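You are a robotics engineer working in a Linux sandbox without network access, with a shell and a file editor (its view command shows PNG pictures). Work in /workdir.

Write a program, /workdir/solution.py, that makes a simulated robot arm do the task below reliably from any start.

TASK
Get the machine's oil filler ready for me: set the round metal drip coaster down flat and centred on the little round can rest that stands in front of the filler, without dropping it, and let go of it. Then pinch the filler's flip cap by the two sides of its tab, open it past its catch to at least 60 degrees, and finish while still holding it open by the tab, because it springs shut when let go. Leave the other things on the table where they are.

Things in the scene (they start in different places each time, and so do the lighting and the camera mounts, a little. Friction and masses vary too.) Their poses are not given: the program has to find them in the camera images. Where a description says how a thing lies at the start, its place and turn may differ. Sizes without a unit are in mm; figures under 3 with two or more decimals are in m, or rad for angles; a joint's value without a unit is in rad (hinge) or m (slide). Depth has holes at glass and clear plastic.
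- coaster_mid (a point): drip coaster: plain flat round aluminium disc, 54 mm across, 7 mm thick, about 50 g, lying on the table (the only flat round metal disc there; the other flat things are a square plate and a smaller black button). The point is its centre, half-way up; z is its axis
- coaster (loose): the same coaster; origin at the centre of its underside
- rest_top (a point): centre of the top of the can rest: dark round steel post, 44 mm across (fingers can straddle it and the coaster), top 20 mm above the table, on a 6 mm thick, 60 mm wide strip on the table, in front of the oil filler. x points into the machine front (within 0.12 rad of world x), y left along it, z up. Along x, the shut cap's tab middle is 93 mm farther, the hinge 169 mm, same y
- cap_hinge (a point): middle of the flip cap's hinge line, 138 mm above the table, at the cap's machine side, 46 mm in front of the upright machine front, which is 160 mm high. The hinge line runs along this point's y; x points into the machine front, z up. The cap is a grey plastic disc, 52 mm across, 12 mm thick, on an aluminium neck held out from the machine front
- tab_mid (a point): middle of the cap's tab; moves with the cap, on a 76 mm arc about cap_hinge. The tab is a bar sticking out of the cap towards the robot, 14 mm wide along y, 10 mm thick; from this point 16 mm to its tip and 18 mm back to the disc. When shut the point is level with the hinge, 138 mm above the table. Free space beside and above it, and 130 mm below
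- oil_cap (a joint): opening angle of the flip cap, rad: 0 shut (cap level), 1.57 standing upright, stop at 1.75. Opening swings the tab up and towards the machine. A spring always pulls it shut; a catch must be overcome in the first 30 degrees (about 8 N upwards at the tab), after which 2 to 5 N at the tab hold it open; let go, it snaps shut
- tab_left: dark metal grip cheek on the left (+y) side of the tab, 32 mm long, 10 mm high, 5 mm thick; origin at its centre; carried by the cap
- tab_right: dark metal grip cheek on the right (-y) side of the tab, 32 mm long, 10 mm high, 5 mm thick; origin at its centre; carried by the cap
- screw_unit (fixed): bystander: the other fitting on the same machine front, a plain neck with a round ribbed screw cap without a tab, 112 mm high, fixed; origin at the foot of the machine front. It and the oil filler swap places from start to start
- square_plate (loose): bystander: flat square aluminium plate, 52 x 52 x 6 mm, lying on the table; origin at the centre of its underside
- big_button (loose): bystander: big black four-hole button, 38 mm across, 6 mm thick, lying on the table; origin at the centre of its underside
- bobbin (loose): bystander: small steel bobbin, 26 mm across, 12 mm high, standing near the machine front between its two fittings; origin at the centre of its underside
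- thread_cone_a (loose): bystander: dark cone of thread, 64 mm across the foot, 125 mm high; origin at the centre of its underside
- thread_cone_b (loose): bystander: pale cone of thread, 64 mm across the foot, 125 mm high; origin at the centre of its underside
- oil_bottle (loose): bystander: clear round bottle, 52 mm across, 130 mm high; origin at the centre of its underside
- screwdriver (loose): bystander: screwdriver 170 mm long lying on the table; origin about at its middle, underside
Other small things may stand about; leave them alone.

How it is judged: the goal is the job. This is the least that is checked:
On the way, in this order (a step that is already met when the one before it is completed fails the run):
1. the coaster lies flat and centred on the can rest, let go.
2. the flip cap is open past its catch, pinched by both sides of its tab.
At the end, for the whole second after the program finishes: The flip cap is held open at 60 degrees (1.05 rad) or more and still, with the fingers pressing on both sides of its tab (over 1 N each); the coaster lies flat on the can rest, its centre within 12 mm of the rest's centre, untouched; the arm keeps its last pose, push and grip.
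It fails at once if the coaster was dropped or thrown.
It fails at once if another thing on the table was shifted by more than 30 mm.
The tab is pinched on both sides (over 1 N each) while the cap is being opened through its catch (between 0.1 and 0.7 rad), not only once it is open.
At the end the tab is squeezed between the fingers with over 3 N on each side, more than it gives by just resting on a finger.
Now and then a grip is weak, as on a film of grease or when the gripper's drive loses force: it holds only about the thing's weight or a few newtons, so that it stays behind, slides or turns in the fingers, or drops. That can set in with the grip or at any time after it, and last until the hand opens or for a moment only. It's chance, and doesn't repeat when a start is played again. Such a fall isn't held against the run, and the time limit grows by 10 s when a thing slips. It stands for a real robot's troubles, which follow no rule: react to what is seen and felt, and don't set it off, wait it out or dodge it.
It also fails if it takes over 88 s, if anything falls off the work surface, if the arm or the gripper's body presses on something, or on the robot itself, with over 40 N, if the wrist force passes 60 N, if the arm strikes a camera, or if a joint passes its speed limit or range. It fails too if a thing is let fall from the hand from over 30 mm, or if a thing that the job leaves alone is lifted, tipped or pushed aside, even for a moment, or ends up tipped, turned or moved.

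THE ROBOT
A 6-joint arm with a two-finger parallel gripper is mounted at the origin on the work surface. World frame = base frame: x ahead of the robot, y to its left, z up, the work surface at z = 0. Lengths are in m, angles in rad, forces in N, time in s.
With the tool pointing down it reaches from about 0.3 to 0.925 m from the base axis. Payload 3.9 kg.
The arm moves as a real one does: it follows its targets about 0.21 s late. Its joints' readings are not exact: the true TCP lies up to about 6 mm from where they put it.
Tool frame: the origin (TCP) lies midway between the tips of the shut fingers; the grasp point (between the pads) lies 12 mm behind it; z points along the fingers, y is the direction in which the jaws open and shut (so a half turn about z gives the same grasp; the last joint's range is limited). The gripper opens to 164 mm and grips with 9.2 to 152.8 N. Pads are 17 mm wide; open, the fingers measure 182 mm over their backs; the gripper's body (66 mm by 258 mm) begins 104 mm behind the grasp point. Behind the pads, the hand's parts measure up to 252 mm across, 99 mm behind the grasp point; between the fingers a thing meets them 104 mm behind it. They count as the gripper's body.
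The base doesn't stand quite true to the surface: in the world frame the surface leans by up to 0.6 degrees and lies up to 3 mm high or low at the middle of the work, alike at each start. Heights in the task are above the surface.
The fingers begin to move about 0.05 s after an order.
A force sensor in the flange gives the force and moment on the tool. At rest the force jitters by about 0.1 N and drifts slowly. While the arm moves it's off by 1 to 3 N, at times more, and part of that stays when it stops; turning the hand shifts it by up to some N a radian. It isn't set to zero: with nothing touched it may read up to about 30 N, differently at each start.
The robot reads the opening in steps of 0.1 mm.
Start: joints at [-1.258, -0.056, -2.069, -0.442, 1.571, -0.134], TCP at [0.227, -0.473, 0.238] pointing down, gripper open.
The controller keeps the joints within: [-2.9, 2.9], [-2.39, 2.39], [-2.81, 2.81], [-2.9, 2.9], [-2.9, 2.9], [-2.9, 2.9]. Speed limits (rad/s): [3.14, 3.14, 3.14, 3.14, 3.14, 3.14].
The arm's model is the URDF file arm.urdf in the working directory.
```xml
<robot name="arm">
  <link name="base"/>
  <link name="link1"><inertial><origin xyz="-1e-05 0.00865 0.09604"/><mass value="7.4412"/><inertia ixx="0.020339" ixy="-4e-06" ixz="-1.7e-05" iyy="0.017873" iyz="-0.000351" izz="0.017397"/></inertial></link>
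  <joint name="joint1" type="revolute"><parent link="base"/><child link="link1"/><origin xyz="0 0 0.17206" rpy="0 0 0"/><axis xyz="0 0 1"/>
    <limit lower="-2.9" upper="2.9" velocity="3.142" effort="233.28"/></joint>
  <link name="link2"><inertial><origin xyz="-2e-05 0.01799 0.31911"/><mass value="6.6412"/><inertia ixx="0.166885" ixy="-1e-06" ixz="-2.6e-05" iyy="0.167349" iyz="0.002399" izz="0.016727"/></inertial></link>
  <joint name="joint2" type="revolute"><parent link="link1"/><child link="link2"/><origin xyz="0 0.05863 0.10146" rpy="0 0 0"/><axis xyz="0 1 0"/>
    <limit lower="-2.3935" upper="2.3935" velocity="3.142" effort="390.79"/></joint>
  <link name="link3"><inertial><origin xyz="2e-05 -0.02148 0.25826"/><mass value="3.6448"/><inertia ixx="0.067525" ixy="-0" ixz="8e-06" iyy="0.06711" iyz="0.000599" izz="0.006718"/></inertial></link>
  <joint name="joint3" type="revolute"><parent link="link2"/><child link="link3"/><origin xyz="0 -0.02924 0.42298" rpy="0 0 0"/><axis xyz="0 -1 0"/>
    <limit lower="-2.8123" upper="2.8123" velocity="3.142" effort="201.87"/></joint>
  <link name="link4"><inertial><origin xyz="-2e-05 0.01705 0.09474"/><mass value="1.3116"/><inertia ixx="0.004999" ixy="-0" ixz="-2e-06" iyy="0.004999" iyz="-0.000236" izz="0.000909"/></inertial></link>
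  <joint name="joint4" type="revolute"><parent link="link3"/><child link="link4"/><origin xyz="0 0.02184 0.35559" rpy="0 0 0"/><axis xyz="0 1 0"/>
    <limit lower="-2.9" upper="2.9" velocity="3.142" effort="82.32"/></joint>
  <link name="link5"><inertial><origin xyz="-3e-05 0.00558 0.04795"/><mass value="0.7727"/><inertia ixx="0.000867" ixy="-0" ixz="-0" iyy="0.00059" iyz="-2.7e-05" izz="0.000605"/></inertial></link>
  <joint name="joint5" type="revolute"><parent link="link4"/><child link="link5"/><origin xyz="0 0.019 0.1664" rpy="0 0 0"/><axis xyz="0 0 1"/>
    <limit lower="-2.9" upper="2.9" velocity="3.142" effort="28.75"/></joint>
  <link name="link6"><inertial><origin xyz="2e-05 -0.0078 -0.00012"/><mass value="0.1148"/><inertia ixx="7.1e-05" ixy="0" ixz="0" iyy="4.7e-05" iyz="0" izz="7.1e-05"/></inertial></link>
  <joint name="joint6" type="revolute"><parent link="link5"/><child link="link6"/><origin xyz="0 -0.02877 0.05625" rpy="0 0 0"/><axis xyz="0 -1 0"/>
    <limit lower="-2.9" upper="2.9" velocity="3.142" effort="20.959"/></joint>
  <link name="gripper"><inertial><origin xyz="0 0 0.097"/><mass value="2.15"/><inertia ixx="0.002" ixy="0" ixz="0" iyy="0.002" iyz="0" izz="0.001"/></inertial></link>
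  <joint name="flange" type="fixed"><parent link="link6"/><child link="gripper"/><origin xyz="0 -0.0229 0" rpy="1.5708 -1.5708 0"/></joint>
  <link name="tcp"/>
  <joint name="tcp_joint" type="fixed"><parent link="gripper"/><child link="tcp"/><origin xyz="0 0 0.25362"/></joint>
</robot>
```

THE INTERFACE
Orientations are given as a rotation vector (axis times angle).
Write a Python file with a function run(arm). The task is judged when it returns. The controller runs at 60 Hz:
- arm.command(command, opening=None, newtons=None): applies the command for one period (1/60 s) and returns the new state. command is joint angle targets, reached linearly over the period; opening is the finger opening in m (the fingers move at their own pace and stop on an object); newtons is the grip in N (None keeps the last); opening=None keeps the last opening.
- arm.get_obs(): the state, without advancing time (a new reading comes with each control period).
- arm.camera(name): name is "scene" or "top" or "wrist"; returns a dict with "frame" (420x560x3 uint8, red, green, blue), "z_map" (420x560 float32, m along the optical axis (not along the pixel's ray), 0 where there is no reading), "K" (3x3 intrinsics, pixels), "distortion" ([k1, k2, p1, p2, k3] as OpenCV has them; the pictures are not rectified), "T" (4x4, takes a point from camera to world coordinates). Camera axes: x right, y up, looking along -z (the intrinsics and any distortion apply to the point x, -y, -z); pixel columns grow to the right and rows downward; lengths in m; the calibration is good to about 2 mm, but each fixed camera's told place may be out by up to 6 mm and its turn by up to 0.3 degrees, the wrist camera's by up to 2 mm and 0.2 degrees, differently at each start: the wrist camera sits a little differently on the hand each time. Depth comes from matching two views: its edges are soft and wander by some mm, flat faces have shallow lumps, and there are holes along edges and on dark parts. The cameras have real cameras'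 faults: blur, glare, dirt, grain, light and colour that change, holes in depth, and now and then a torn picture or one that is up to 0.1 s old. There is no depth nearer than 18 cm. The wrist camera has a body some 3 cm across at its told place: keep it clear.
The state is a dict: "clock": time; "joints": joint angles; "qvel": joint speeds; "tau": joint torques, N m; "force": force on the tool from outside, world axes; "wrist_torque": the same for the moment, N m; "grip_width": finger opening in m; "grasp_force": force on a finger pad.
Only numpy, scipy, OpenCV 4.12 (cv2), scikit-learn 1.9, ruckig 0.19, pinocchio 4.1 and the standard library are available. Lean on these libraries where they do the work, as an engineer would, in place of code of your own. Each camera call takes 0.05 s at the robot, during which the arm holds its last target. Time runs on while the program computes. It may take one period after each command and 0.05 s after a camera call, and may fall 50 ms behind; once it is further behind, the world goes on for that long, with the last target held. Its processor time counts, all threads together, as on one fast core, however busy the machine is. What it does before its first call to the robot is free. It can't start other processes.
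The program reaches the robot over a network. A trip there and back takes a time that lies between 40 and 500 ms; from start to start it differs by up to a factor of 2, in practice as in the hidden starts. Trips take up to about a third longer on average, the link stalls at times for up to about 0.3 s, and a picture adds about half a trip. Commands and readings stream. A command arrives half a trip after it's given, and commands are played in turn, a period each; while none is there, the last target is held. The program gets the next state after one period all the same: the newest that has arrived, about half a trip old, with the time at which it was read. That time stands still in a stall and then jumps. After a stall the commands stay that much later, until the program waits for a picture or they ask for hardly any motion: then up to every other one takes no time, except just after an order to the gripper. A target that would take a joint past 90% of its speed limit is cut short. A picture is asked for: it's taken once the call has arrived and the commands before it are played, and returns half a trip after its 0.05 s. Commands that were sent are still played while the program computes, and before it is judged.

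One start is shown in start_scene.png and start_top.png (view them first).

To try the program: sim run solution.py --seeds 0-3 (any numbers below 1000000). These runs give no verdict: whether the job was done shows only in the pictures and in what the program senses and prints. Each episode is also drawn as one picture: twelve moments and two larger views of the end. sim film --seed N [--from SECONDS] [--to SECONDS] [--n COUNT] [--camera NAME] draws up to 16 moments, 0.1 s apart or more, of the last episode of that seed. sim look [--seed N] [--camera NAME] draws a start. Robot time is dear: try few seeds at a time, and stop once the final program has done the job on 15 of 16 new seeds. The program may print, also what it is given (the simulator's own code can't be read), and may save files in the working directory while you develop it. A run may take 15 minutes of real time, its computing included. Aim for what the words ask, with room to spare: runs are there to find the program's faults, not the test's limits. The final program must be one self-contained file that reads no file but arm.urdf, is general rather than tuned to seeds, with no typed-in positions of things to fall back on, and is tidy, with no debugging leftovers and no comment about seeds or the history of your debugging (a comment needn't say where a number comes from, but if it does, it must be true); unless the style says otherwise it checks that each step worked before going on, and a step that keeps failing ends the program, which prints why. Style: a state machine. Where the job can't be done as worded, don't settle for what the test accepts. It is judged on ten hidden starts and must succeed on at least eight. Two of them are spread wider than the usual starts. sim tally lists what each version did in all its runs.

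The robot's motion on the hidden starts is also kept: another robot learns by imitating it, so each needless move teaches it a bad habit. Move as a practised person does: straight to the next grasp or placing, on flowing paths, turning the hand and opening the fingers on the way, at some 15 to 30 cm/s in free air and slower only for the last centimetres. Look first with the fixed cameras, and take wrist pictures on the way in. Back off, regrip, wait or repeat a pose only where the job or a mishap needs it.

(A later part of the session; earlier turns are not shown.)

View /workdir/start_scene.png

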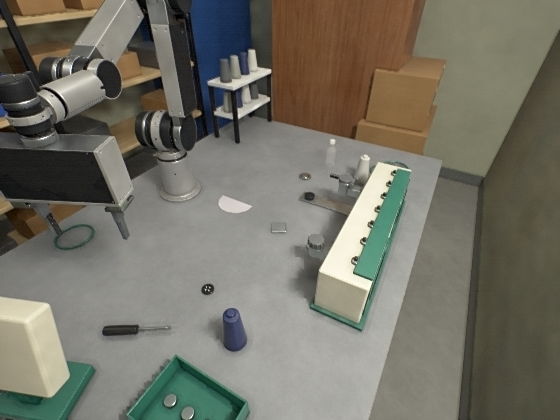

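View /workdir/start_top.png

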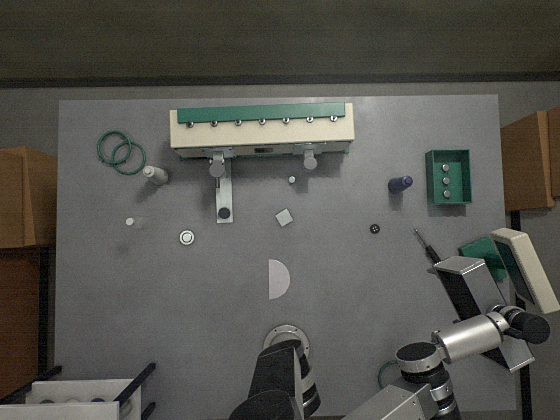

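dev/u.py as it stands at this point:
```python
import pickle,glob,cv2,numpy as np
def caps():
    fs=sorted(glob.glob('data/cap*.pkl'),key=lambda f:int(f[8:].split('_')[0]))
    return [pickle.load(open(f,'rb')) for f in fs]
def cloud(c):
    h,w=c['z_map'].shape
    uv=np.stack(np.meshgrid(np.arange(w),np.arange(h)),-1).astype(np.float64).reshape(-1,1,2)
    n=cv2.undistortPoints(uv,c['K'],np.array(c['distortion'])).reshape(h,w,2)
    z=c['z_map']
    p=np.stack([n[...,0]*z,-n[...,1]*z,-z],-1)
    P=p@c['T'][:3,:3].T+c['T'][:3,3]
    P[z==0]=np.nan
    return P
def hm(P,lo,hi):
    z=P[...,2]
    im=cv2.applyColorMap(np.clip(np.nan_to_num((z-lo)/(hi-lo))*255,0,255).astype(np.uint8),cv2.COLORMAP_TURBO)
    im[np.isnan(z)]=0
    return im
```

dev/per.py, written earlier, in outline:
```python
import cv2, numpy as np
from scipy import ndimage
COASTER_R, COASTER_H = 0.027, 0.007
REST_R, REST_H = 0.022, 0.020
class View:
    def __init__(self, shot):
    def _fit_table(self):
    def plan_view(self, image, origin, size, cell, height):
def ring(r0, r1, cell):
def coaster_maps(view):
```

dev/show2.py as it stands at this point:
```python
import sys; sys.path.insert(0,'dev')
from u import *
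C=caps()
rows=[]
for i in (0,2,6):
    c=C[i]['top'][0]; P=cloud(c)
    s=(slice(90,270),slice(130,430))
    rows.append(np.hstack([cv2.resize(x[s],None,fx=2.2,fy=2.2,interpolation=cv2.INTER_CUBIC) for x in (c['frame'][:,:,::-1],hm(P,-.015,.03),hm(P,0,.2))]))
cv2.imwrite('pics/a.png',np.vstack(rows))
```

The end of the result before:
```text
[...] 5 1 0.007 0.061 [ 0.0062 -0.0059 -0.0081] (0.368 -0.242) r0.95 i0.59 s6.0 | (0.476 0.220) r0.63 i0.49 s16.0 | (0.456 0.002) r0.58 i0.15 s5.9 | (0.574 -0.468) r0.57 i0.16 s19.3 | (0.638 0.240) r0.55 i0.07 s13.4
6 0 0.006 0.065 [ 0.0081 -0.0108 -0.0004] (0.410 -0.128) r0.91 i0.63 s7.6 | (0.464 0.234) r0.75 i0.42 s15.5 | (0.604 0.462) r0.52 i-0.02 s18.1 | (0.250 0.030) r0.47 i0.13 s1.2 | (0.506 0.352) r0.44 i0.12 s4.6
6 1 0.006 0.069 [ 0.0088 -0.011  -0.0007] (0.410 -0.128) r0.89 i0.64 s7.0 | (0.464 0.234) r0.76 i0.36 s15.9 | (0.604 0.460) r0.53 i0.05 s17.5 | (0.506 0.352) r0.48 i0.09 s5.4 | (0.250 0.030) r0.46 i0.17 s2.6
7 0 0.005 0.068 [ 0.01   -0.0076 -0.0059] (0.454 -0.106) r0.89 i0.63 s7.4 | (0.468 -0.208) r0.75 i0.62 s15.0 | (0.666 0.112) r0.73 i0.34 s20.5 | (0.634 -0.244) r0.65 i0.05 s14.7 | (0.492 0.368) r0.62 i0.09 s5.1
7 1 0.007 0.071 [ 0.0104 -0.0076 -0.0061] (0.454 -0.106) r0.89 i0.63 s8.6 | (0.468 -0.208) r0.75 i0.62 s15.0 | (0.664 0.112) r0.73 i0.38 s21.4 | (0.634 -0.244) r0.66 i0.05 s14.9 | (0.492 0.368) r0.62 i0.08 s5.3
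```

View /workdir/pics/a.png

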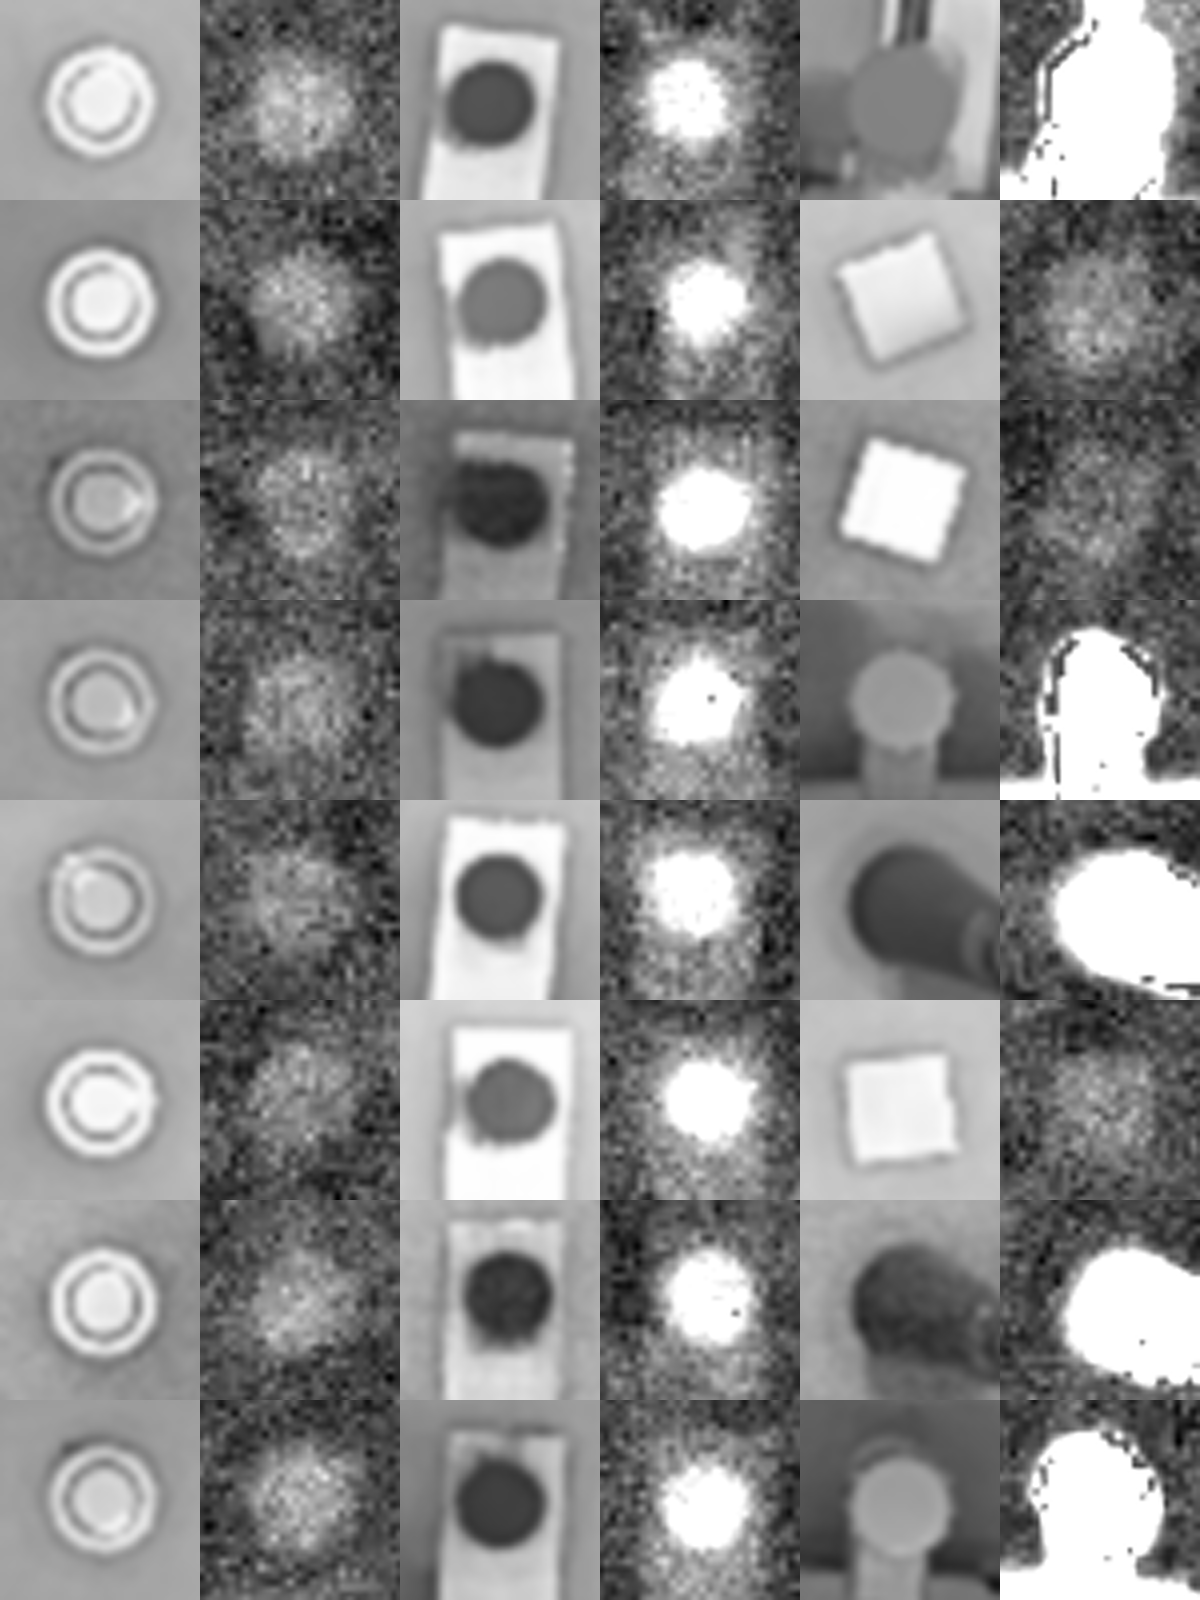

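```bash
cd /workdir; cat >> dev/per.py <<'E'

def find_machine(view):
    tall = ((view.height > 0.15) & (view.height < 0.2) & (view.xy[..., 0] > 0.35)).astype(np.uint8)
    tall = cv2.morphologyEx(tall, cv2.MORPH_OPEN, np.ones((5, 5), np.uint8))
    tall = cv2.morphologyEx(tall, cv2.MORPH_CLOSE, np.ones((3, 3), np.uint8))
    n, lab, st, _ = cv2.connectedComponentsWithStats(tall)
    k = 1 + np.argmax(st[1:, 4])
    m = (lab == k) & (view.height > 0.15)
    c, s, a = cv2.minAreaRect(view.xy[m])
    yaw = (np.radians(a) + np.pi/4) % (np.pi/2) - np.pi/4
    R = np.array([[np.cos(yaw), -np.sin(yaw)], [np.sin(yaw), np.cos(yaw)]])
    loc = view.xy @ R
    f = np.percentile(loc[m][:,0], 1); lo, hi = np.percentile(loc[m][:,1],[1,99])
    face = (view.height>0.03)&(view.height<0.13)&(abs(loc[...,0]-f)<0.015)&(loc[...,1]>lo+.01)&(loc[...,1]<hi-.01)
    vx,vy,x0,y0 = cv2.fitLine(view.xy[face], cv2.DIST_HUBER,0.003,1e-4,1e-4).ravel()
    yaw2=np.arctan(-vx/vy)
    cap = (view.height>0.13)&(view.height<0.16)&(abs(loc[...,0]-f+0.078)<0.03)&(loc[...,1]>lo)&(loc[...,1]<hi)
    cv=np.median(loc[cap][:,1])
    g=np.array([f-0.215,cv])
    for _ in range(3):
        mm=(np.linalg.norm(loc-g,axis=-1)<0.035)&(view.height>0.014)&(view.height<0.03)
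        g=loc[mm].mean(0)
    return yaw,yaw2,s,cap.sum(),mm.sum(),g-[f-.215,cv],R@g
E
cat > dev/t2.py <<'E'
import sys,time; sys.path.insert(0,'dev')
from u import *
from per import *
np.set_printoptions(precision=4,suppress=True,linewidth=150)
for i,c in enumerate(caps()):
  for j in (0,1):
    v=View(c['top'][j]); print(i,*[np.round(x,4) for x in find_machine(v)])
E
python dev/t2.py
```

```text
0 -0.1239 -0.1216 [0.6165 0.1414] 177 91 [ 0.0037 -0.0011] [ 0.4914 -0.1363]
0 -0.1228 -0.1198 [0.6137 0.1401] 185 87 [ 0.0007 -0.004 ] [ 0.4892 -0.1378]
1 0.1103 0.1062 [0.1374 0.6167] 177 93 [-0.0008 -0.0003] [ 0.4614 -0.0656]
1 0.1093 0.1061 [0.1387 0.6182] 182 80 [ 0.0003 -0.0002] [ 0.4622 -0.065 ]
2 -0.097 -0.0996 [0.6169 0.136 ] 169 104 [ 0.0032 -0.0006] [ 0.4214 -0.2263]
2 -0.0974 -0.0991 [0.6126 0.1359] 180 98 [ 0.0024 -0.    ] [ 0.4211 -0.2257]
3 0.0264 0.0157 [0.1364 0.61  ] 198 95 [-0.0003 -0.0017] [ 0.4214 -0.2594]
3 0.0199 0.0147 [0.135  0.6104] 195 102 [-0.0013 -0.0037] [ 0.4205 -0.2593]
4 -0.1044 -0.1033 [0.615  0.1371] 196 97 [-0.0007 -0.0035] [ 0.4677 -0.1671]
4 -0.1032 -0.1023 [0.6156 0.1375] 195 101 [-0.001 -0.004] [ 0.467  -0.1687]
5 -0.0531 -0.0538 [0.6125 0.1364] 174 111 [0.0013 0.0017] [0.4759 0.2235]
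5 -0.0498 -0.0564 [0.6096 0.1347] 183 105 [ 0.0009 -0.0001] [0.475  0.2218]
6 -0.0331 -0.0307 [0.6113 0.1343] 184 110 [ 0.0013 -0.0013] [0.4614 0.2341]
6 -0.0191 -0.0283 [0.6087 0.1344] 177 104 [0.0044 0.0012] [0.4624 0.2353]
7 -0.0686 -0.0612 [0.6129 0.1384] 196 97 [ 0.0026 -0.0012] [ 0.4696 -0.2063]
7 -0.0735 -0.0631 [0.6116 0.1389] 189 101 [ 0.0035 -0.0006] [ 0.4704 -0.2036]
```

```bash
cd /workdir; cat > dev/log.py <<'E'
import pickle, numpy as np, os
class Log:
    def __init__(s,arm): s.a=arm; s.rows=[]; s.shots=[]; s.id=int(abs(arm.get_obs()['force'][0])*1000)
    def get_obs(s): return s.a.get_obs()
    def command(s,q,opening=None,newtons=None):
        o=s.a.command(q,opening,newtons); s.rows.append((np.array(q),opening,newtons,o)); return o
    def camera(s,n):
        c=s.a.camera(n); s.shots.append((n,len(s.rows),s.a.get_obs(),c)); return c
    def save(s,tag='run'):
        k=len([f for f in os.listdir('data') if f.startswith('run')])
        fn='data/run%03d_%d.pkl'%(k,s.id); pickle.dump((s.rows,s.shots),open(fn,'wb')); print('saved',fn)
E
cat > dev/ex1.py <<'E'
import sys; sys.path.insert(0,'/workdir/dev')
from per import *
from log import Log
import pinocchio as pin
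from scipy.spatial.transform import Rotation
m=pin.buildModelFromUrdf('arm.urdf'); d=m.createData(); f=m.getFrameId('tcp')
def rot(yaw,pitch): return Rotation.from_euler('ZY',[yaw,pitch]).as_matrix()@np.diag([1.,-1,-1])
def ik(p,q):
    R=rot(p[3],p[4]); q=q.copy()
    for _ in range(20):
        J=pin.computeFrameJacobian(m,d,q,f,pin.LOCAL_WORLD_ALIGNED); pin.framesForwardKinematics(m,d,q); M=d.oMf[f]
        e=np.r_[p[:3]-M.translation,pin.log3(R@M.rotation.T)]
        if np.linalg.norm(e)<1e-6: break
        q+=np.linalg.solve(J,e)
    return q
def run(arm):
    arm=Log(arm); S={}
    S['q']=arm.get_obs()['joints']; pin.framesForwardKinematics(m,d,S['q']); M=d.oMf[f]
    S['p']=np.r_[M.translation,np.arctan2(M.rotation[1,0],M.rotation[0,0]),0]
    def go(p,T,o=None,n=None):
        a=S['p']; p=np.array(p,float)
        for s in np.linspace(0,1,int(T*60)+1)[1:]:
            s=s**3*(10-15*s+6*s*s); S['q']=ik(a+(p-a)*s,S['q']); arm.command(S['q'],o,n)
        S['p']=p
    def wait(T,o=None,n=None): go(S['p'],T,o,n)
    def disc(v,g,lo,hi):
        for r in (.045,.035,.035):
            g=v.xy[(np.linalg.norm(v.xy-g,axis=-1)<r)&(v.height>lo)&(v.height<hi)].mean(0)
        return g, v.plane@np.r_[g,1]
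    try:
        v=View(arm.camera('top'))
        g,h,rim,inner,step,o,cell=coaster_maps(v)
        sc=(rim+.5*inner)*((step>.0025)&(step<.011)); c=o+cell*np.array(np.unravel_index(sc.argmax(),sc.shape))
        r=find_machine(v); yaw=r[1]; rest=r[-1]; X=np.array([np.cos(yaw),np.sin(yaw)])
        go([*(c-.015*X),.2,yaw,0],3,.08,15); go([*(c-.015*X),.075,yaw,0],1); arm.camera('wrist'); wait(.5)
        w=View(arm.camera('wrist')); c2,z=disc(w,c,.0035,.012); print('coaster',c,c2,z); rest=rest+c2-c
        go([*c2,z+.006,yaw,0],1); wait(.5)
        F0=arm.get_obs()['force']
        for k in range(24):
            go([*c2,z+.006-.0005*(k+1),yaw,0],.1); wait(.7)
            dF=arm.get_obs()['force']-F0; print(S['p'][2]-z,dF.round(1))
            if dF[2]>6: break
        zt=S['p'][2]
        go([*c2,zt+.0015,yaw,0],.3); wait(.4); wait(1.2,.0,15); print(arm.get_obs())
        go([*c2,.06,yaw,0],1); go([*(rest-.045*X),.06,yaw,0],2); wait(.5)
        w=View(arm.camera('wrist')); r2,z2=disc(w,rest,.013,.028); print('rest',rest,r2,z2)
        zp=zt+.0015-z+z2+.02
        go([*r2,zp+.01,yaw,0],1);go([*r2,zp+.002,yaw,0],.5); wait(.7);F0=arm.get_obs()['force']
        for k in range(12):
            go([*r2,zp+.002-.0005*(k+1),yaw,0],.1); wait(.7)
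            dF=arm.get_obs()['force']-F0; print(S['p'][2]-zp,dF.round(1))
            if dF[2]>5: break
        wait(.6,.072)
        go([*(r2+.012*X),z2+.135,yaw,0],1.2); wait(.5); arm.camera('wrist'); arm.camera('top')
    finally: arm.save()
E
sim run dev/ex1.py --seeds 0-0; ls pics
```

```text
seed 0: ran (34.16 s, 0.24 s of it while the program computed)
  peaks (forces smoothed over 0.04 s; joint_speed as a share of its limit): {'wrist_N': 12.75, 'joint_speed': 0.39}
  printed:
    coaster [0.538 0.25 ] [0.5314265  0.25221407] -0.0015928531118029792
    0.0055000000000000005 [ 0.6 -0.  -0.1]
    0.005 [ 0.4 -0.1  0.3]
    0.0045000000000000005 [ 0.4 -0.3  0.2]
    0.004 [ 0.3 -0.3  0.4]
    0.0035 [ 0.1 -0.2  0.1]
    0.003 [ 0.5 -0.1  0.1]
    0.0025 [ 0.4 -0.1  0. ]
    0.002 [ 0.3 -0.4  0.2]
    0.0014999999999999996 [ 0.3 -0.3  0.4]
    0.001 [-0.2 -0.4  0.3]
    0.0005000000000000004 [ 0.3 -0.2  0.1]
    0.0 [-6.7 -1.2 10.6]
    {'clock': 18.7583, 'joints': array([ 0.32343897,  0.5558164 , -2.18663096, -1.17156839,  1.57079029,
            0.44489903]), 'qvel': array([ 0.00017312, -0.0010181 , -0.0004765 ,  0.00112946, -0.00011787,
           -0.0003759 ]), 'tau': array([-2.22188676e+00, -5.11153964e+01,  2.04967327e+01, -6.99122130e+00,
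           -6.36188496e-02,  3.33262531e-02]), 'force': array([ -3.18376867,   8.44563615, -19.41114275]), 'wrist_torque': array([0.13446803, 0.16953486, 0.05977821]), 'grasp_force': 14.999845325946808, 'grip_width': 0.053212}
    rest [ 0.48487625 -0.13413181] [ 0.48724172 -0.13439806] 0.0004650396638916487
    0.0015000000000000013 [-0.2 -0.1 -0.3]
    0.0010000000000000009 [-0.1 -0.4 -0.2]
    0.0005000000000000004 [-0.2 -0.4 -0.4]
    0.0 [-0.3 -0.4  0. ]
    -0.000499999999999997 [-0.6  0.2  3.6]
    -0.0009999999999999974 [-1.7  0.6  9.7]
    saved data/run000_5916.pkl
seed 0 drawn, picture: /workdir/pics/film_9_0.png
1 run
a.png
all_scene.png
all_top.png
film_9_0.png
```

View /workdir/pics/film_9_0.png

```bash
cd /workdir; cat > dev/s3.py <<'E'
import sys,time; sys.path.insert(0,'dev')
from u import *
from per import *
import pinocchio as pin
np.set_printoptions(precision=4,suppress=True,linewidth=170)
rows,shots=pickle.load(open(sys.argv[1],'rb'))
out=[]
for n,k,o,c in shots:
    if n!='wrist': continue
    v=View(c); P=v.height[...,None].repeat(3,-1)
    print(v.plane)
    out.append(np.hstack([c['frame'][:,:,::-1],hm(P,-.005,.03),hm(P,0.1,.18)])[:280])
cv2.imwrite('pics/a.png',np.vstack(out))
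m=pin.buildModelFromUrdf('arm.urdf'); d=m.createData(); f=m.getFrameId('tcp')
def fk(q): pin.framesForwardKinematics(m,d,q); return d.oMf[f].translation.copy()
g=[i for i,r in enumerate(rows) if r[1]==0.0]
if len(sys.argv)>2:
  for i in list(range(190,280,4))+list(range(g[0]-70,g[0]+200,4)):
    q,op,n,o=rows[i]; print(i,'%.3f'%o['clock'],fk(q),(fk(o['joints'])-fk(q))*1e3,o['force'].round(1),op,'%.4f %.1f'%(o['grip_width'],o['grasp_force']))
E
python dev/s3.py data/run000_5916.pkl 1
```

View /workdir/pics/a.png

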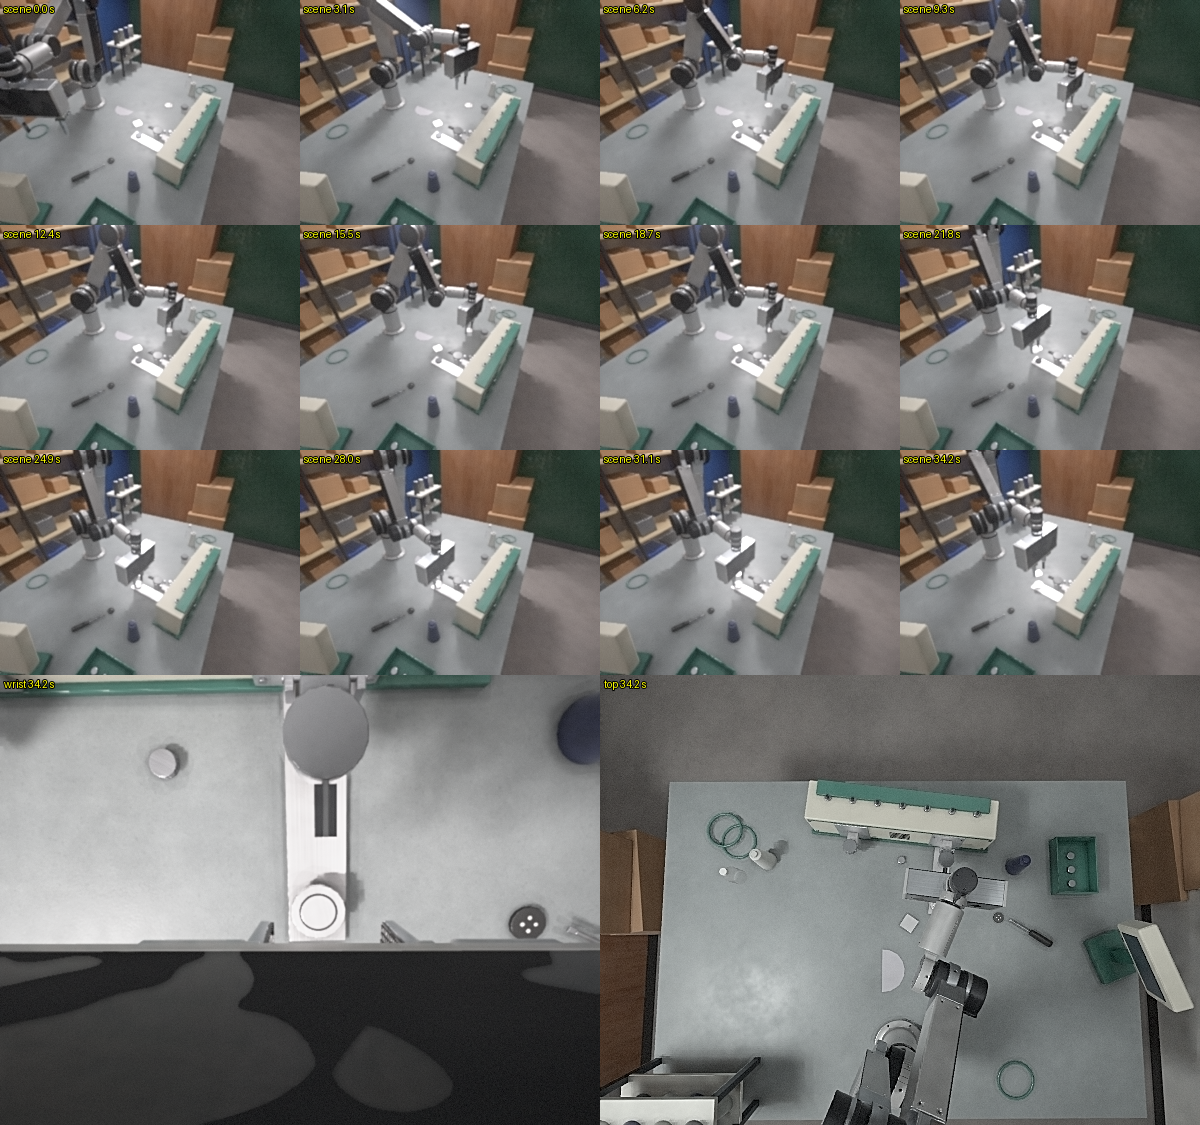

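```text
[ 0.0084 -0.001  -0.0058]
[ 0.0083 -0.0011 -0.0057]
[ 0.0094 -0.003  -0.0045]
[ 0.0094 -0.0029 -0.0045]
190 3.600 [0.5231 0.2518 0.1943] [-3.3246 -7.5886  6.1969] [ -3.3   8.7 -19.7] None 0.0800 0.0
194 3.675 [0.5231 0.2518 0.1871] [-1.9118 -4.4071 13.2267] [ -3.3   8.8 -19.1] None 0.0800 0.0
198 3.733 [0.5231 0.2518 0.1768] [-1.2053 -2.8334 23.4219] [ -3.    8.6 -19.3] None 0.0800 0.0
202 3.800 [0.5231 0.2518 0.1639] [-0.773  -1.7283 36.0432] [ -3.1   8.1 -18.7] None 0.0800 0.0
206 3.867 [0.5231 0.2518 0.1491] [-0.3379 -1.0094 50.0715] [ -3.6   8.  -19.2] None 0.0800 0.0
210 3.933 [0.5231 0.2518 0.1336] [ 0.7284 -0.3083 64.4024] [ -3.5   8.7 -17.7] None 0.0800 0.0
214 3.992 [0.5231 0.2518 0.1183] [ 1.083  -0.0054 76.3943] [ -3.2   9.1 -16.6] None 0.0800 0.0
218 4.058 [0.5231 0.2518 0.1044] [ 1.0293  0.1127 83.8176] [ -3.1   8.5 -16.8] None 0.0800 0.0
222 4.133 [0.5231 0.2518 0.0927] [ 1.1086  0.2251 85.3802] [ -2.9   7.  -17.4] None 0.0800 0.0
226 4.200 [0.5231 0.2518 0.0839] [ 1.3076  0.3321 82.9404] [ -2.6   8.1 -17. ] None 0.0800 0.0
230 4.267 [0.5231 0.2518 0.0783] [ 1.4632  0.4015 75.6309] [ -2.9   7.9 -17.9] None 0.0800 0.0
234 4.333 [0.5231 0.2518 0.0756] [ 1.5323  0.43   64.4566] [ -3.5   8.5 -18.5] None 0.0800 0.0
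238 4.400 [0.5231 0.2518 0.075 ] [ 1.4869  0.4142 51.1704] [ -3.7   8.8 -18.9] None 0.0800 0.0
242 4.842 [0.5231 0.2518 0.075 ] [0.376  0.0359 2.9086] [ -3.1   8.6 -18.8] None 0.0800 0.0
246 4.925 [0.5231 0.2518 0.075 ] [0.3507 0.041  1.6547] [ -3.1   8.5 -18.9] None 0.0800 0.0
250 4.992 [0.5231 0.2518 0.075 ] [0.2942 0.0738 1.0916] [ -3.    8.3 -18.8] None 0.0800 0.0
254 5.050 [0.5231 0.2518 0.075 ] [0.2438 0.0784 0.7731] [ -3.3   8.4 -18.6] None 0.0800 0.0
258 5.125 [0.5231 0.2518 0.075 ] [0.1844 0.0751 0.5054] [ -3.6   8.4 -18.8] None 0.0800 0.0
262 5.183 [0.5231 0.2518 0.075 ] [0.1455 0.0662 0.3633] [ -3.2   8.4 -18.7] None 0.0800 0.0
266 5.258 [0.5231 0.2518 0.075 ] [0.1034 0.0541 0.2408] [ -3.2   8.2 -18.4] None 0.0800 0.0
270 5.767 [0.5231 0.2518 0.075 ] [0.001  0.0204 0.0155] [ -3.2   8.3 -18.7] None 0.0800 0.0
274 5.850 [0.5232 0.2518 0.0746] [-0.0453  0.0162  0.3646] [ -3.2   8.2 -18.6] None 0.0800 0.0
278 5.900 [0.5233 0.2518 0.0731] [-0.2223  0.0061  1.8856] [ -3.2   8.4 -18.5] None 0.0800 0.0
908 16.400 [ 0.5314  0.2522 -0.0016] [-0.0067 -0.0036  0.4333] [ -3.4   8.4 -18.4] None 0.0800 0.1
912 16.400 [ 0.5314  0.2522 -0.0016] [-0.0067 -0.0036  0.4333] [ -3.4   8.4 -18.4] None 0.0800 0.1
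916 16.542 [ 0.5314  0.2522 -0.0016] [0.036  0.0093 0.3467] [ -8.    7.6 -10.9] None 0.0800 3.9
920 16.600 [ 0.5314  0.2522 -0.0016] [0.0413 0.0104 0.3407] [-8.7  7.5 -9.6] None 0.0800 4.4
924 16.675 [ 0.5314  0.2522 -0.0016] [0.0423 0.013  0.3347] [-9.2  7.6 -8.9] None 0.0800 4.9
928 16.742 [ 0.5314  0.2522 -0.0016] [0.0455 0.0146 0.3339] [-9.5  7.4 -8.5] None 0.0800 5.1
932 16.808 [ 0.5314  0.2522 -0.0016] [0.0448 0.0153 0.3332] [-10.    7.7  -8.5] None 0.0800 5.2
936 16.867 [ 0.5314  0.2522 -0.0016] [0.0464 0.0166 0.3312] [-9.8  7.6 -8.4] None 0.0800 5.2
940 16.933 [ 0.5314  0.2522 -0.0014] [0.0487 0.0148 0.1311] [-9.7  7.5 -8. ] None 0.0800 5.3
944 17.008 [ 0.5314  0.2522 -0.0008] [ 0.0449  0.0158 -0.4185] [-9.8  7.5 -8.2] None 0.0800 5.3
948 17.075 [ 0.5314  0.2522 -0.0003] [ 0.0438  0.0159 -0.968 ] [-10.    7.8  -8.2] None 0.0800 5.3
952 17.142 [ 0.5314  0.2522 -0.0001] [ 0.0488  0.0168 -1.163 ] [-9.8  7.6 -8.1] None 0.0800 5.3
956 17.208 [ 0.5314  0.2522 -0.0001] [ 0.0451  0.0155 -1.1702] [-9.7  7.5 -8.3] None 0.0800 5.3
960 17.275 [ 0.5314  0.2522 -0.0001] [ 0.0464  0.0144 -1.1684] [-9.9  7.6 -8.2] None 0.0800 5.3
964 17.342 [ 0.5314  0.2522 -0.0001] [ 0.0453  0.0139 -1.1592] [-9.3  7.6 -9.2] None 0.0800 4.8
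968 17.417 [ 0.5314  0.2522 -0.0001] [-0.0142 -0.0056 -1.092 ] [ -3.    8.7 -17.1] None 0.0800 1.0
972 17.475 [ 0.5314  0.2522 -0.0001] [-0.1617 -0.0533 -1.0747] [ -2.4   8.9 -18.4] None 0.0800 0.2
976 17.525 [ 0.5314  0.2522 -0.0001] [-0.3371 -0.1093 -1.0593] [ -3.2   8.4 -19. ] None 0.0800 0.0
980 17.600 [ 0.5314  0.2522 -0.0001] [-0.4359 -0.1463 -0.9076] [ -3.2   8.1 -19.4] 0.0 0.0800 0.0
984 17.675 [ 0.5314  0.2522 -0.0001] [-0.418  -0.1393 -0.6891] [ -3.2   8.2 -19.3] 0.0 0.0800 0.0
988 17.742 [ 0.5314  0.2522 -0.0001] [-0.3957 -0.1337 -0.5343] [ -3.5   8.4 -19.1] 0.0 0.0800 0.0
992 17.808 [ 0.5314  0.2522 -0.0001] [-0.3816 -0.1279 -0.4255] [ -3.3   8.7 -19.3] 0.0 0.0800 0.0
996 17.875 [ 0.5314  0.2522 -0.0001] [-0.3678 -0.1212 -0.3467] [ -3.3   8.6 -19.3] 0.0 0.0776 0.0
1000 17.933 [ 0.5314  0.2522 -0.0001] [-0.3615 -0.1222 -0.3003] [ -3.2   8.6 -19. ] 0.0 0.0708 0.0
1004 17.992 [ 0.5314  0.2522 -0.0001] [-0.3565 -0.119  -0.2679] [ -3.2   8.6 -19. ] 0.0 0.0626 0.0
1008 18.075 [ 0.5314  0.2522 -0.0001] [-0.3564 -0.1292 -0.2484] [ -3.1   8.3 -19.1] 0.0 0.0532 15.0
1012 18.142 [ 0.5314  0.2522 -0.0001] [-0.3655 -0.1297 -0.2477] [ -3.1   8.5 -19.1] 0.0 0.0532 15.0
1016 18.192 [ 0.5314  0.2522 -0.0001] [-0.359  -0.1246 -0.2415] [ -3.3   8.5 -19.5] 0.0 0.0532 15.0
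1020 18.275 [ 0.5314  0.2522 -0.0001] [-0.2484 -0.0887 -0.1763] [ -3.3   8.5 -19.7] 0.0 0.0532 15.0
1024 18.342 [ 0.5314  0.2522 -0.0001] [-0.1798 -0.065  -0.1354] [ -3.1   8.2 -19.7] 0.0 0.0532 15.0
1028 18.408 [ 0.5314  0.2522 -0.0001] [-0.1329 -0.048  -0.1086] [ -3.1   8.3 -19.5] 0.0 0.0532 15.0
1032 18.475 [ 0.5314  0.2522 -0.0001] [-0.101  -0.0393 -0.0884] [ -3.    8.3 -19.5] 0.0 0.0532 15.0
1036 18.542 [ 0.5314  0.2522 -0.0001] [-0.0788 -0.032  -0.0754] [ -3.1   8.3 -19.4] 0.0 0.0532 15.0
1040 18.600 [ 0.5314  0.2522 -0.0001] [-0.0619 -0.0248 -0.0643] [ -3.4   8.3 -19.2] 0.0 0.0532 15.0
1044 18.675 [ 0.5314  0.2522 -0.0001] [-0.053  -0.0237 -0.0592] [ -3.1   8.3 -19.4] 0.0 0.0532 15.0
1048 18.742 [ 0.5314  0.2522 -0.0001] [-0.0379 -0.0189 -0.0401] [ -3.2   8.2 -19.4] 0.0 0.0532 15.0
1052 18.808 [ 0.5314  0.2522 -0.    ] [-0.0205 -0.0137 -0.0715] [ -3.    8.4 -19.3] None 0.0532 15.0
1056 18.875 [0.5314 0.2522 0.0007] [-0.0164 -0.0119 -0.7866] [ -3.2   8.2 -19.6] None 0.0532 15.0
1060 18.942 [0.5314 0.2522 0.0027] [-0.0125 -0.0121 -2.7451] [ -3.    8.  -19.4] None 0.0532 15.0
1064 19.008 [0.5314 0.2522 0.0061] [-0.0185 -0.009  -6.2072] [ -3.2   8.3 -19.8] None 0.0532 15.0
1068 19.075 [0.5314 0.2522 0.0111] [ -0.0105  -0.0098 -11.1441] [ -3.    8.  -19.6] None 0.0532 15.0
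1072 19.133 [0.5314 0.2522 0.0173] [ -0.0333  -0.0171 -17.2871] [ -2.9   8.3 -19.6] None 0.0532 15.0
1076 19.208 [0.5314 0.2522 0.0244] [ -0.0681  -0.0313 -23.992 ] [ -3.2   8.5 -19.9] None 0.0532 15.0
1080 19.258 [0.5314 0.2522 0.0318] [ -0.0685  -0.0277 -30.8536] [ -3.3   8.6 -20.1] None 0.0532 15.0
1084 19.342 [0.5314 0.2522 0.0392] [ -0.1161  -0.0444 -36.119 ] [ -3.4   8.3 -21. ] None 0.0532 15.0
1088 19.408 [0.5314 0.2522 0.0459] [ -0.1179  -0.0468 -39.8727] [ -3.1   8.5 -20.7] None 0.0532 15.0
1092 19.467 [0.5314 0.2522 0.0515] [ -0.0759  -0.0329 -41.8985] [ -3.5   8.5 -20.4] None 0.0532 15.0
1096 19.542 [0.5314 0.2522 0.0557] [  0.0339   0.0043 -40.2358] [ -2.8   8.4 -20. ] None 0.0532 15.0
1100 19.608 [0.5314 0.2522 0.0584] [  0.1506   0.0466 -36.7903] [ -2.8   9.1 -20.5] None 0.0532 15.0
1104 19.675 [0.5314 0.2522 0.0597] [  0.2633   0.082  -31.4478] [ -3.4   8.6 -20.3] None 0.0532 15.0
1108 19.742 [0.5314 0.2522 0.06  ] [  0.3545   0.1137 -25.0527] [ -3.6   8.5 -19.6] None 0.0532 15.0
1112 19.808 [0.5314 0.2522 0.06  ] [  0.4181   0.1872 -18.7346] [ -2.9   8.3 -19.8] None 0.0532 15.0
1116 19.858 [0.5313 0.2515 0.06  ] [  0.5787   0.8247 -14.4767] [ -3.3   8.2 -19.6] None 0.0532 15.0
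1120 19.942 [0.5308 0.2497 0.06  ] [ 0.9825  2.6632 -8.6863] [ -3.3   8.4 -19.2] None 0.0532 15.0
1124 20.008 [0.53   0.2461 0.06  ] [ 1.7613  6.2092 -5.3983] [ -3.2   8.8 -19.6] None 0.0532 15.0
1128 20.075 [0.5286 0.2405 0.06  ] [ 3.0022 11.8146 -3.2528] [ -2.7   9.  -19.5] None 0.0532 15.0
1132 20.142 [0.5267 0.2325 0.06  ] [ 4.7559 19.6623 -1.9687] [ -3.1   8.6 -19.5] None 0.0532 15.0
1136 20.208 [0.5242 0.2222 0.06  ] [ 7.1667 29.6616 -1.1525] [ -3.4   8.9 -19.9] None 0.0532 15.0
1140 20.275 [0.5212 0.2094 0.06  ] [10.6426 41.7731 -0.2252] [ -2.5   8.8 -19.6] None 0.0532 15.0
1144 20.333 [0.5175 0.1942 0.06  ] [14.0038 55.3823  0.1296] [ -2.4   9.4 -19.2] None 0.0532 15.0
1148 20.408 [0.5134 0.1769 0.06  ] [16.8437 68.9746 -0.044 ] [ -3.   10.1 -19.7] None 0.0532 15.0
1152 20.475 [0.5088 0.1577 0.06  ] [20.1749 83.1712 -0.0276] [ -2.5  10.  -19.3] None 0.0532 15.0
1156 20.533 [0.5038 0.1368 0.06  ] [23.7508 98.005   0.004 ] [ -2.7   9.8 -19.1] None 0.0532 15.0
1160 20.608 [0.4985 0.1145 0.06  ] [ 26.6978 109.9451   0.0247] [ -2.1  10.2 -19.9] None 0.0532 15.0
1164 20.675 [0.4929 0.0914 0.06  ] [ 29.6263 121.5503   0.0425] [ -2.4  10.  -19.9] None 0.0532 15.0
1168 20.742 [0.4872 0.0677 0.06  ] [ 32.2259 131.4754   0.0706] [ -3.7   9.7 -20.4] None 0.0532 15.0
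1172 20.808 [0.4815 0.0439 0.06  ] [ 34.4007 139.3952   0.1075] [ -3.7   9.5 -19.2] None 0.0532 15.0
1176 20.867 [0.4759 0.0205 0.06  ] [ 36.5747 147.3646   0.1388] [ -2.5   9.8 -19.6] None 0.0532 15.0
```

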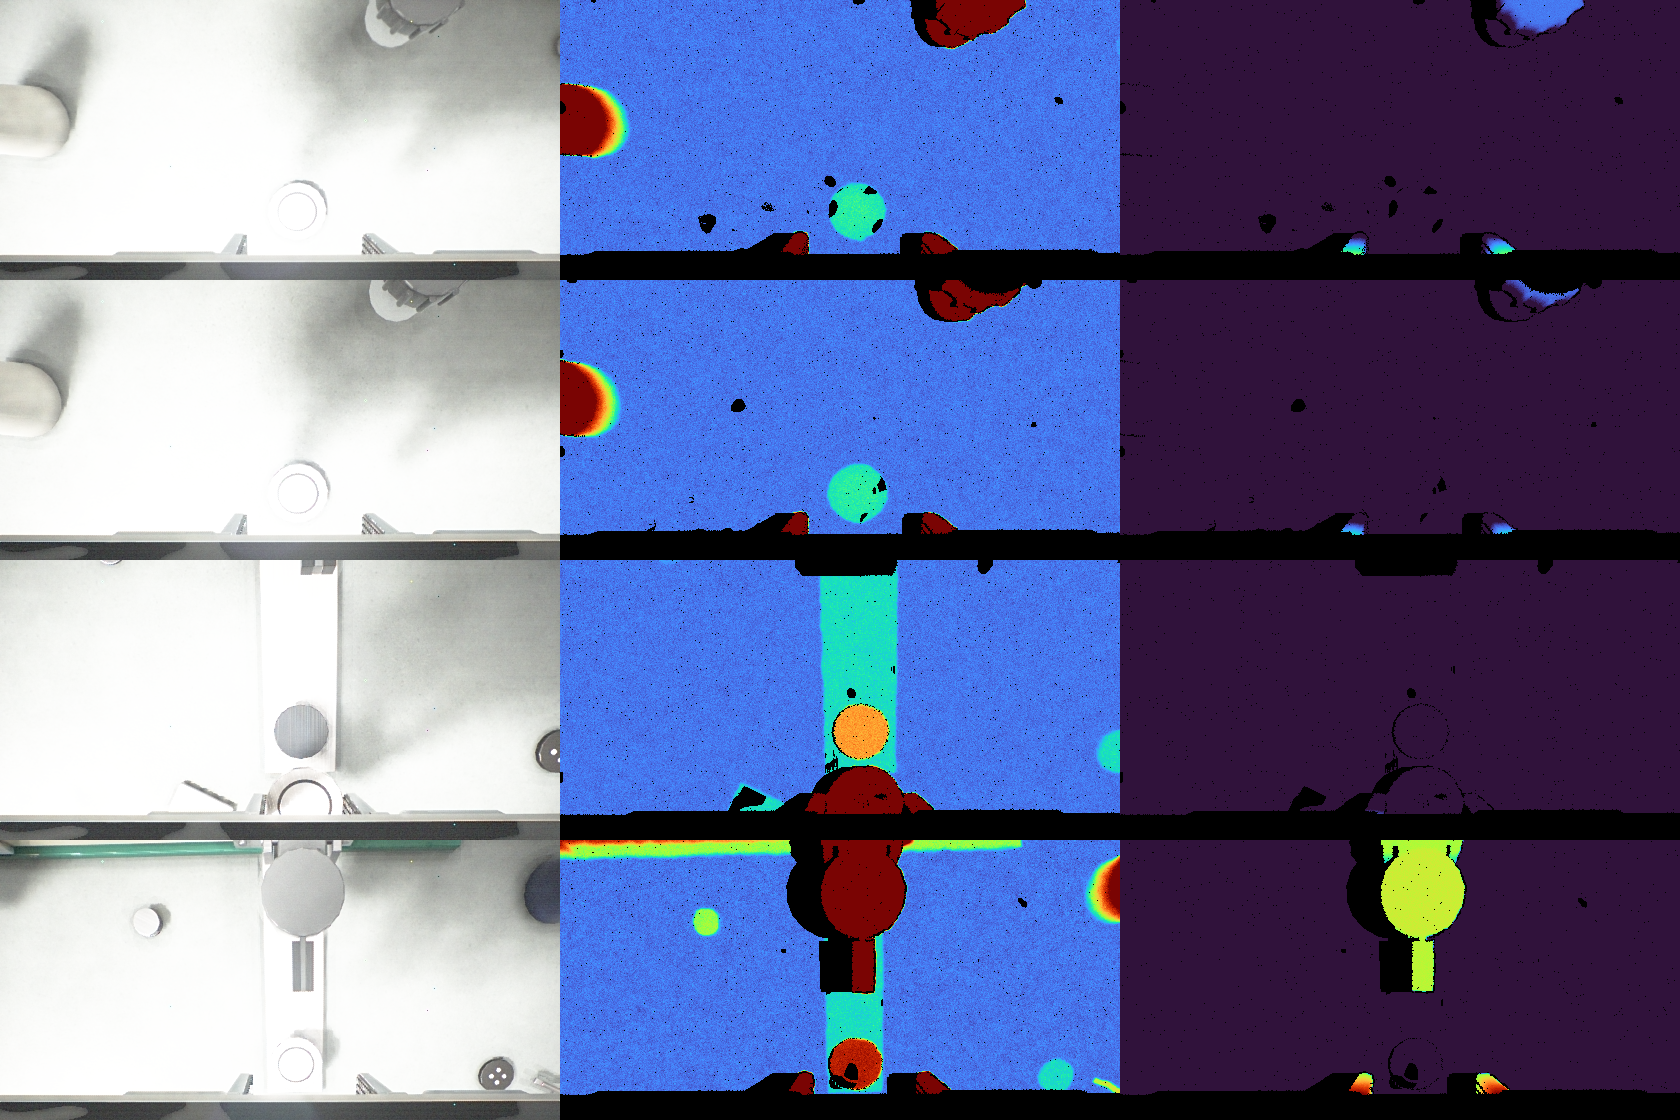

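```bash
cd /workdir; cat > dev/s4.py <<'E'
import sys,time; sys.path.insert(0,'dev')
from u import *
from per import *
import pinocchio as pin
from scipy import signal, optimize
np.set_printoptions(precision=4,suppress=True,linewidth=170)
rows,shots=pickle.load(open('data/run000_5916.pkl','rb'))
Q=np.array([r[0] for r in rows]); J=np.array([r[3]['joints'] for r in rows]); t=np.array([r[3]['clock'] for r in rows])
for a,b,js in ((1050,1260,(0,1,2,3,5)),(0,180,(0,1,2,3,5))):
  for j in js:
    tt=np.arange(b-a)/60; u=Q[a:b,j]-Q[a,j]; y=J[a:b,j]-Q[a,j]; ty=t[a:b]-t[a+10]+10/60
    def f(p):
        _,o,_=signal.lsim(([1],np.polymul([p[0],1],[p[1],1])),u,tt)
        return np.interp(ty-p[2],tt,o)-y
    r=optimize.least_squares(f,[.12,.03,.2],bounds=([0.001,0.001,0],[1,1,1])); print(j,r.x,np.std(r.fun)*1e3,np.ptp(u))
m=pin.buildModelFromUrdf('arm.urdf'); d=m.createData(); fr=m.getFrameId('tcp')
ims=[]
for c in caps():
    pin.framesForwardKinematics(m,d,c['obs']['joints']); T=d.oMf[fr].homogeneous
    P=(cloud(c['wrist'][0])-T[:3,3])@T[:3,:3]
    s=''
    for sg in (-1,1):
        k=(abs(P[...,0])<.02)&(P[...,2]>-.03)&(P[...,2]<.01)&(abs(sg*P[...,1]-.086)<.012)
        p=P[k]*1e3; p[:,1]*=sg
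        s+=' n%d y %s z %s x %s|'%(len(p),np.percentile(p[:,1],[5,50]).round(1),np.percentile(p[:,2],[50,90,98]).round(1),np.percentile(p[:,0],[50,90]).round(1))
    print(s)
    f=c['wrist'][0]['frame'][:,:,::-1]; h=hm(P,-.06,.01)
    ims.append(cv2.resize(np.hstack([f[225:262,145:200],f[225:262,410:475],h[225:262,145:200],h[225:262,410:475]]),None,fx=5,fy=5,interpolation=0))
cv2.imwrite('pics/a.png',np.vstack(ims))
E
python dev/s4.py
```

View /workdir/pics/a.png

```text
0 [0.1009 0.0877 0.2543] 0.10606501524228133 0.7615601674155971
1 [0.1055 0.0774 0.2587] 0.1986170273919541 0.3612124910157607
2 [0.1271 0.0389 0.2781] 0.3125528053439142 0.3603569389608756
3 [0.0962 0.0962 0.251 ] 0.21749393018207508 0.18199273014713613
5 [0.1217 0.0643 0.2581] 0.19051264719763977 0.7615601674202139
0 [0.0953 0.0953 0.2614] 0.23507361225158854 1.5855767086642167
1 [0.1222 0.0518 0.2819] 0.7982036066507558 0.5344266509629263
2 [0.0921 0.0921 0.2724] 1.0992754235178623 0.36817295524579974
3 [0.1423 0.011  0.3066] 0.797699276246032 0.17375159043293942
5 [0.1359 0.0329 0.2855] 0.1390099754531724 0.583385972868028
 n330 y [81.3 82.6] z [-16.7  -5.8   5.4] x [6.4 7.6]| n434 y [82.1 83.3] z [-14.6  -4.5  -1.3] x [5.3 7.6]|
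 n320 y [83.2 84.7] z [-16.9  -5.    5.4] x [7.3 8. ]| n409 y [80.7 81.8] z [-14.2  -4.2  -1.1] x [5.5 8.2]|
 n340 y [81.2 82.6] z [-14.9  -4.5   2.4] x [6.2 7.1]| n434 y [82.4 83.5] z [-14.7  -2.8  -0.7] x [4.6 7.1]|
 n314 y [81.4 82.4] z [-17.4  -6.3  -1.7] x [8.4 9.3]| n394 y [81.6 82.9] z [-14.7  -4.2   0.2] x [6.6 8.4]|
 n289 y [80.9 83.4] z [-16.   -4.7   1.2] x [8.9 9.6]| n356 y [81.4 82.7] z [-14.7  -3.3   0.6] x [8.  9.9]|
 n272 y [81.3 83.4] z [-15.7  -5.2   4.1] x [ 9.7 10.7]| n354 y [82.3 83.5] z [-14.   -2.9  -0.6] x [ 8.6 10.2]|
 n305 y [80.8 81.8] z [-17.9  -5.6   1.6] x [7.8 9. ]| n394 y [82.3 83.6] z [-15.4  -5.3  -2.3] x [6.4 8.8]|
 n299 y [81.7 83.2] z [-16.9  -5.6   6.8] x [7.5 8.6]| n380 y [80.6 81.8] z [-15.9  -6.   -2.9] x [7.2 9.1]|
```

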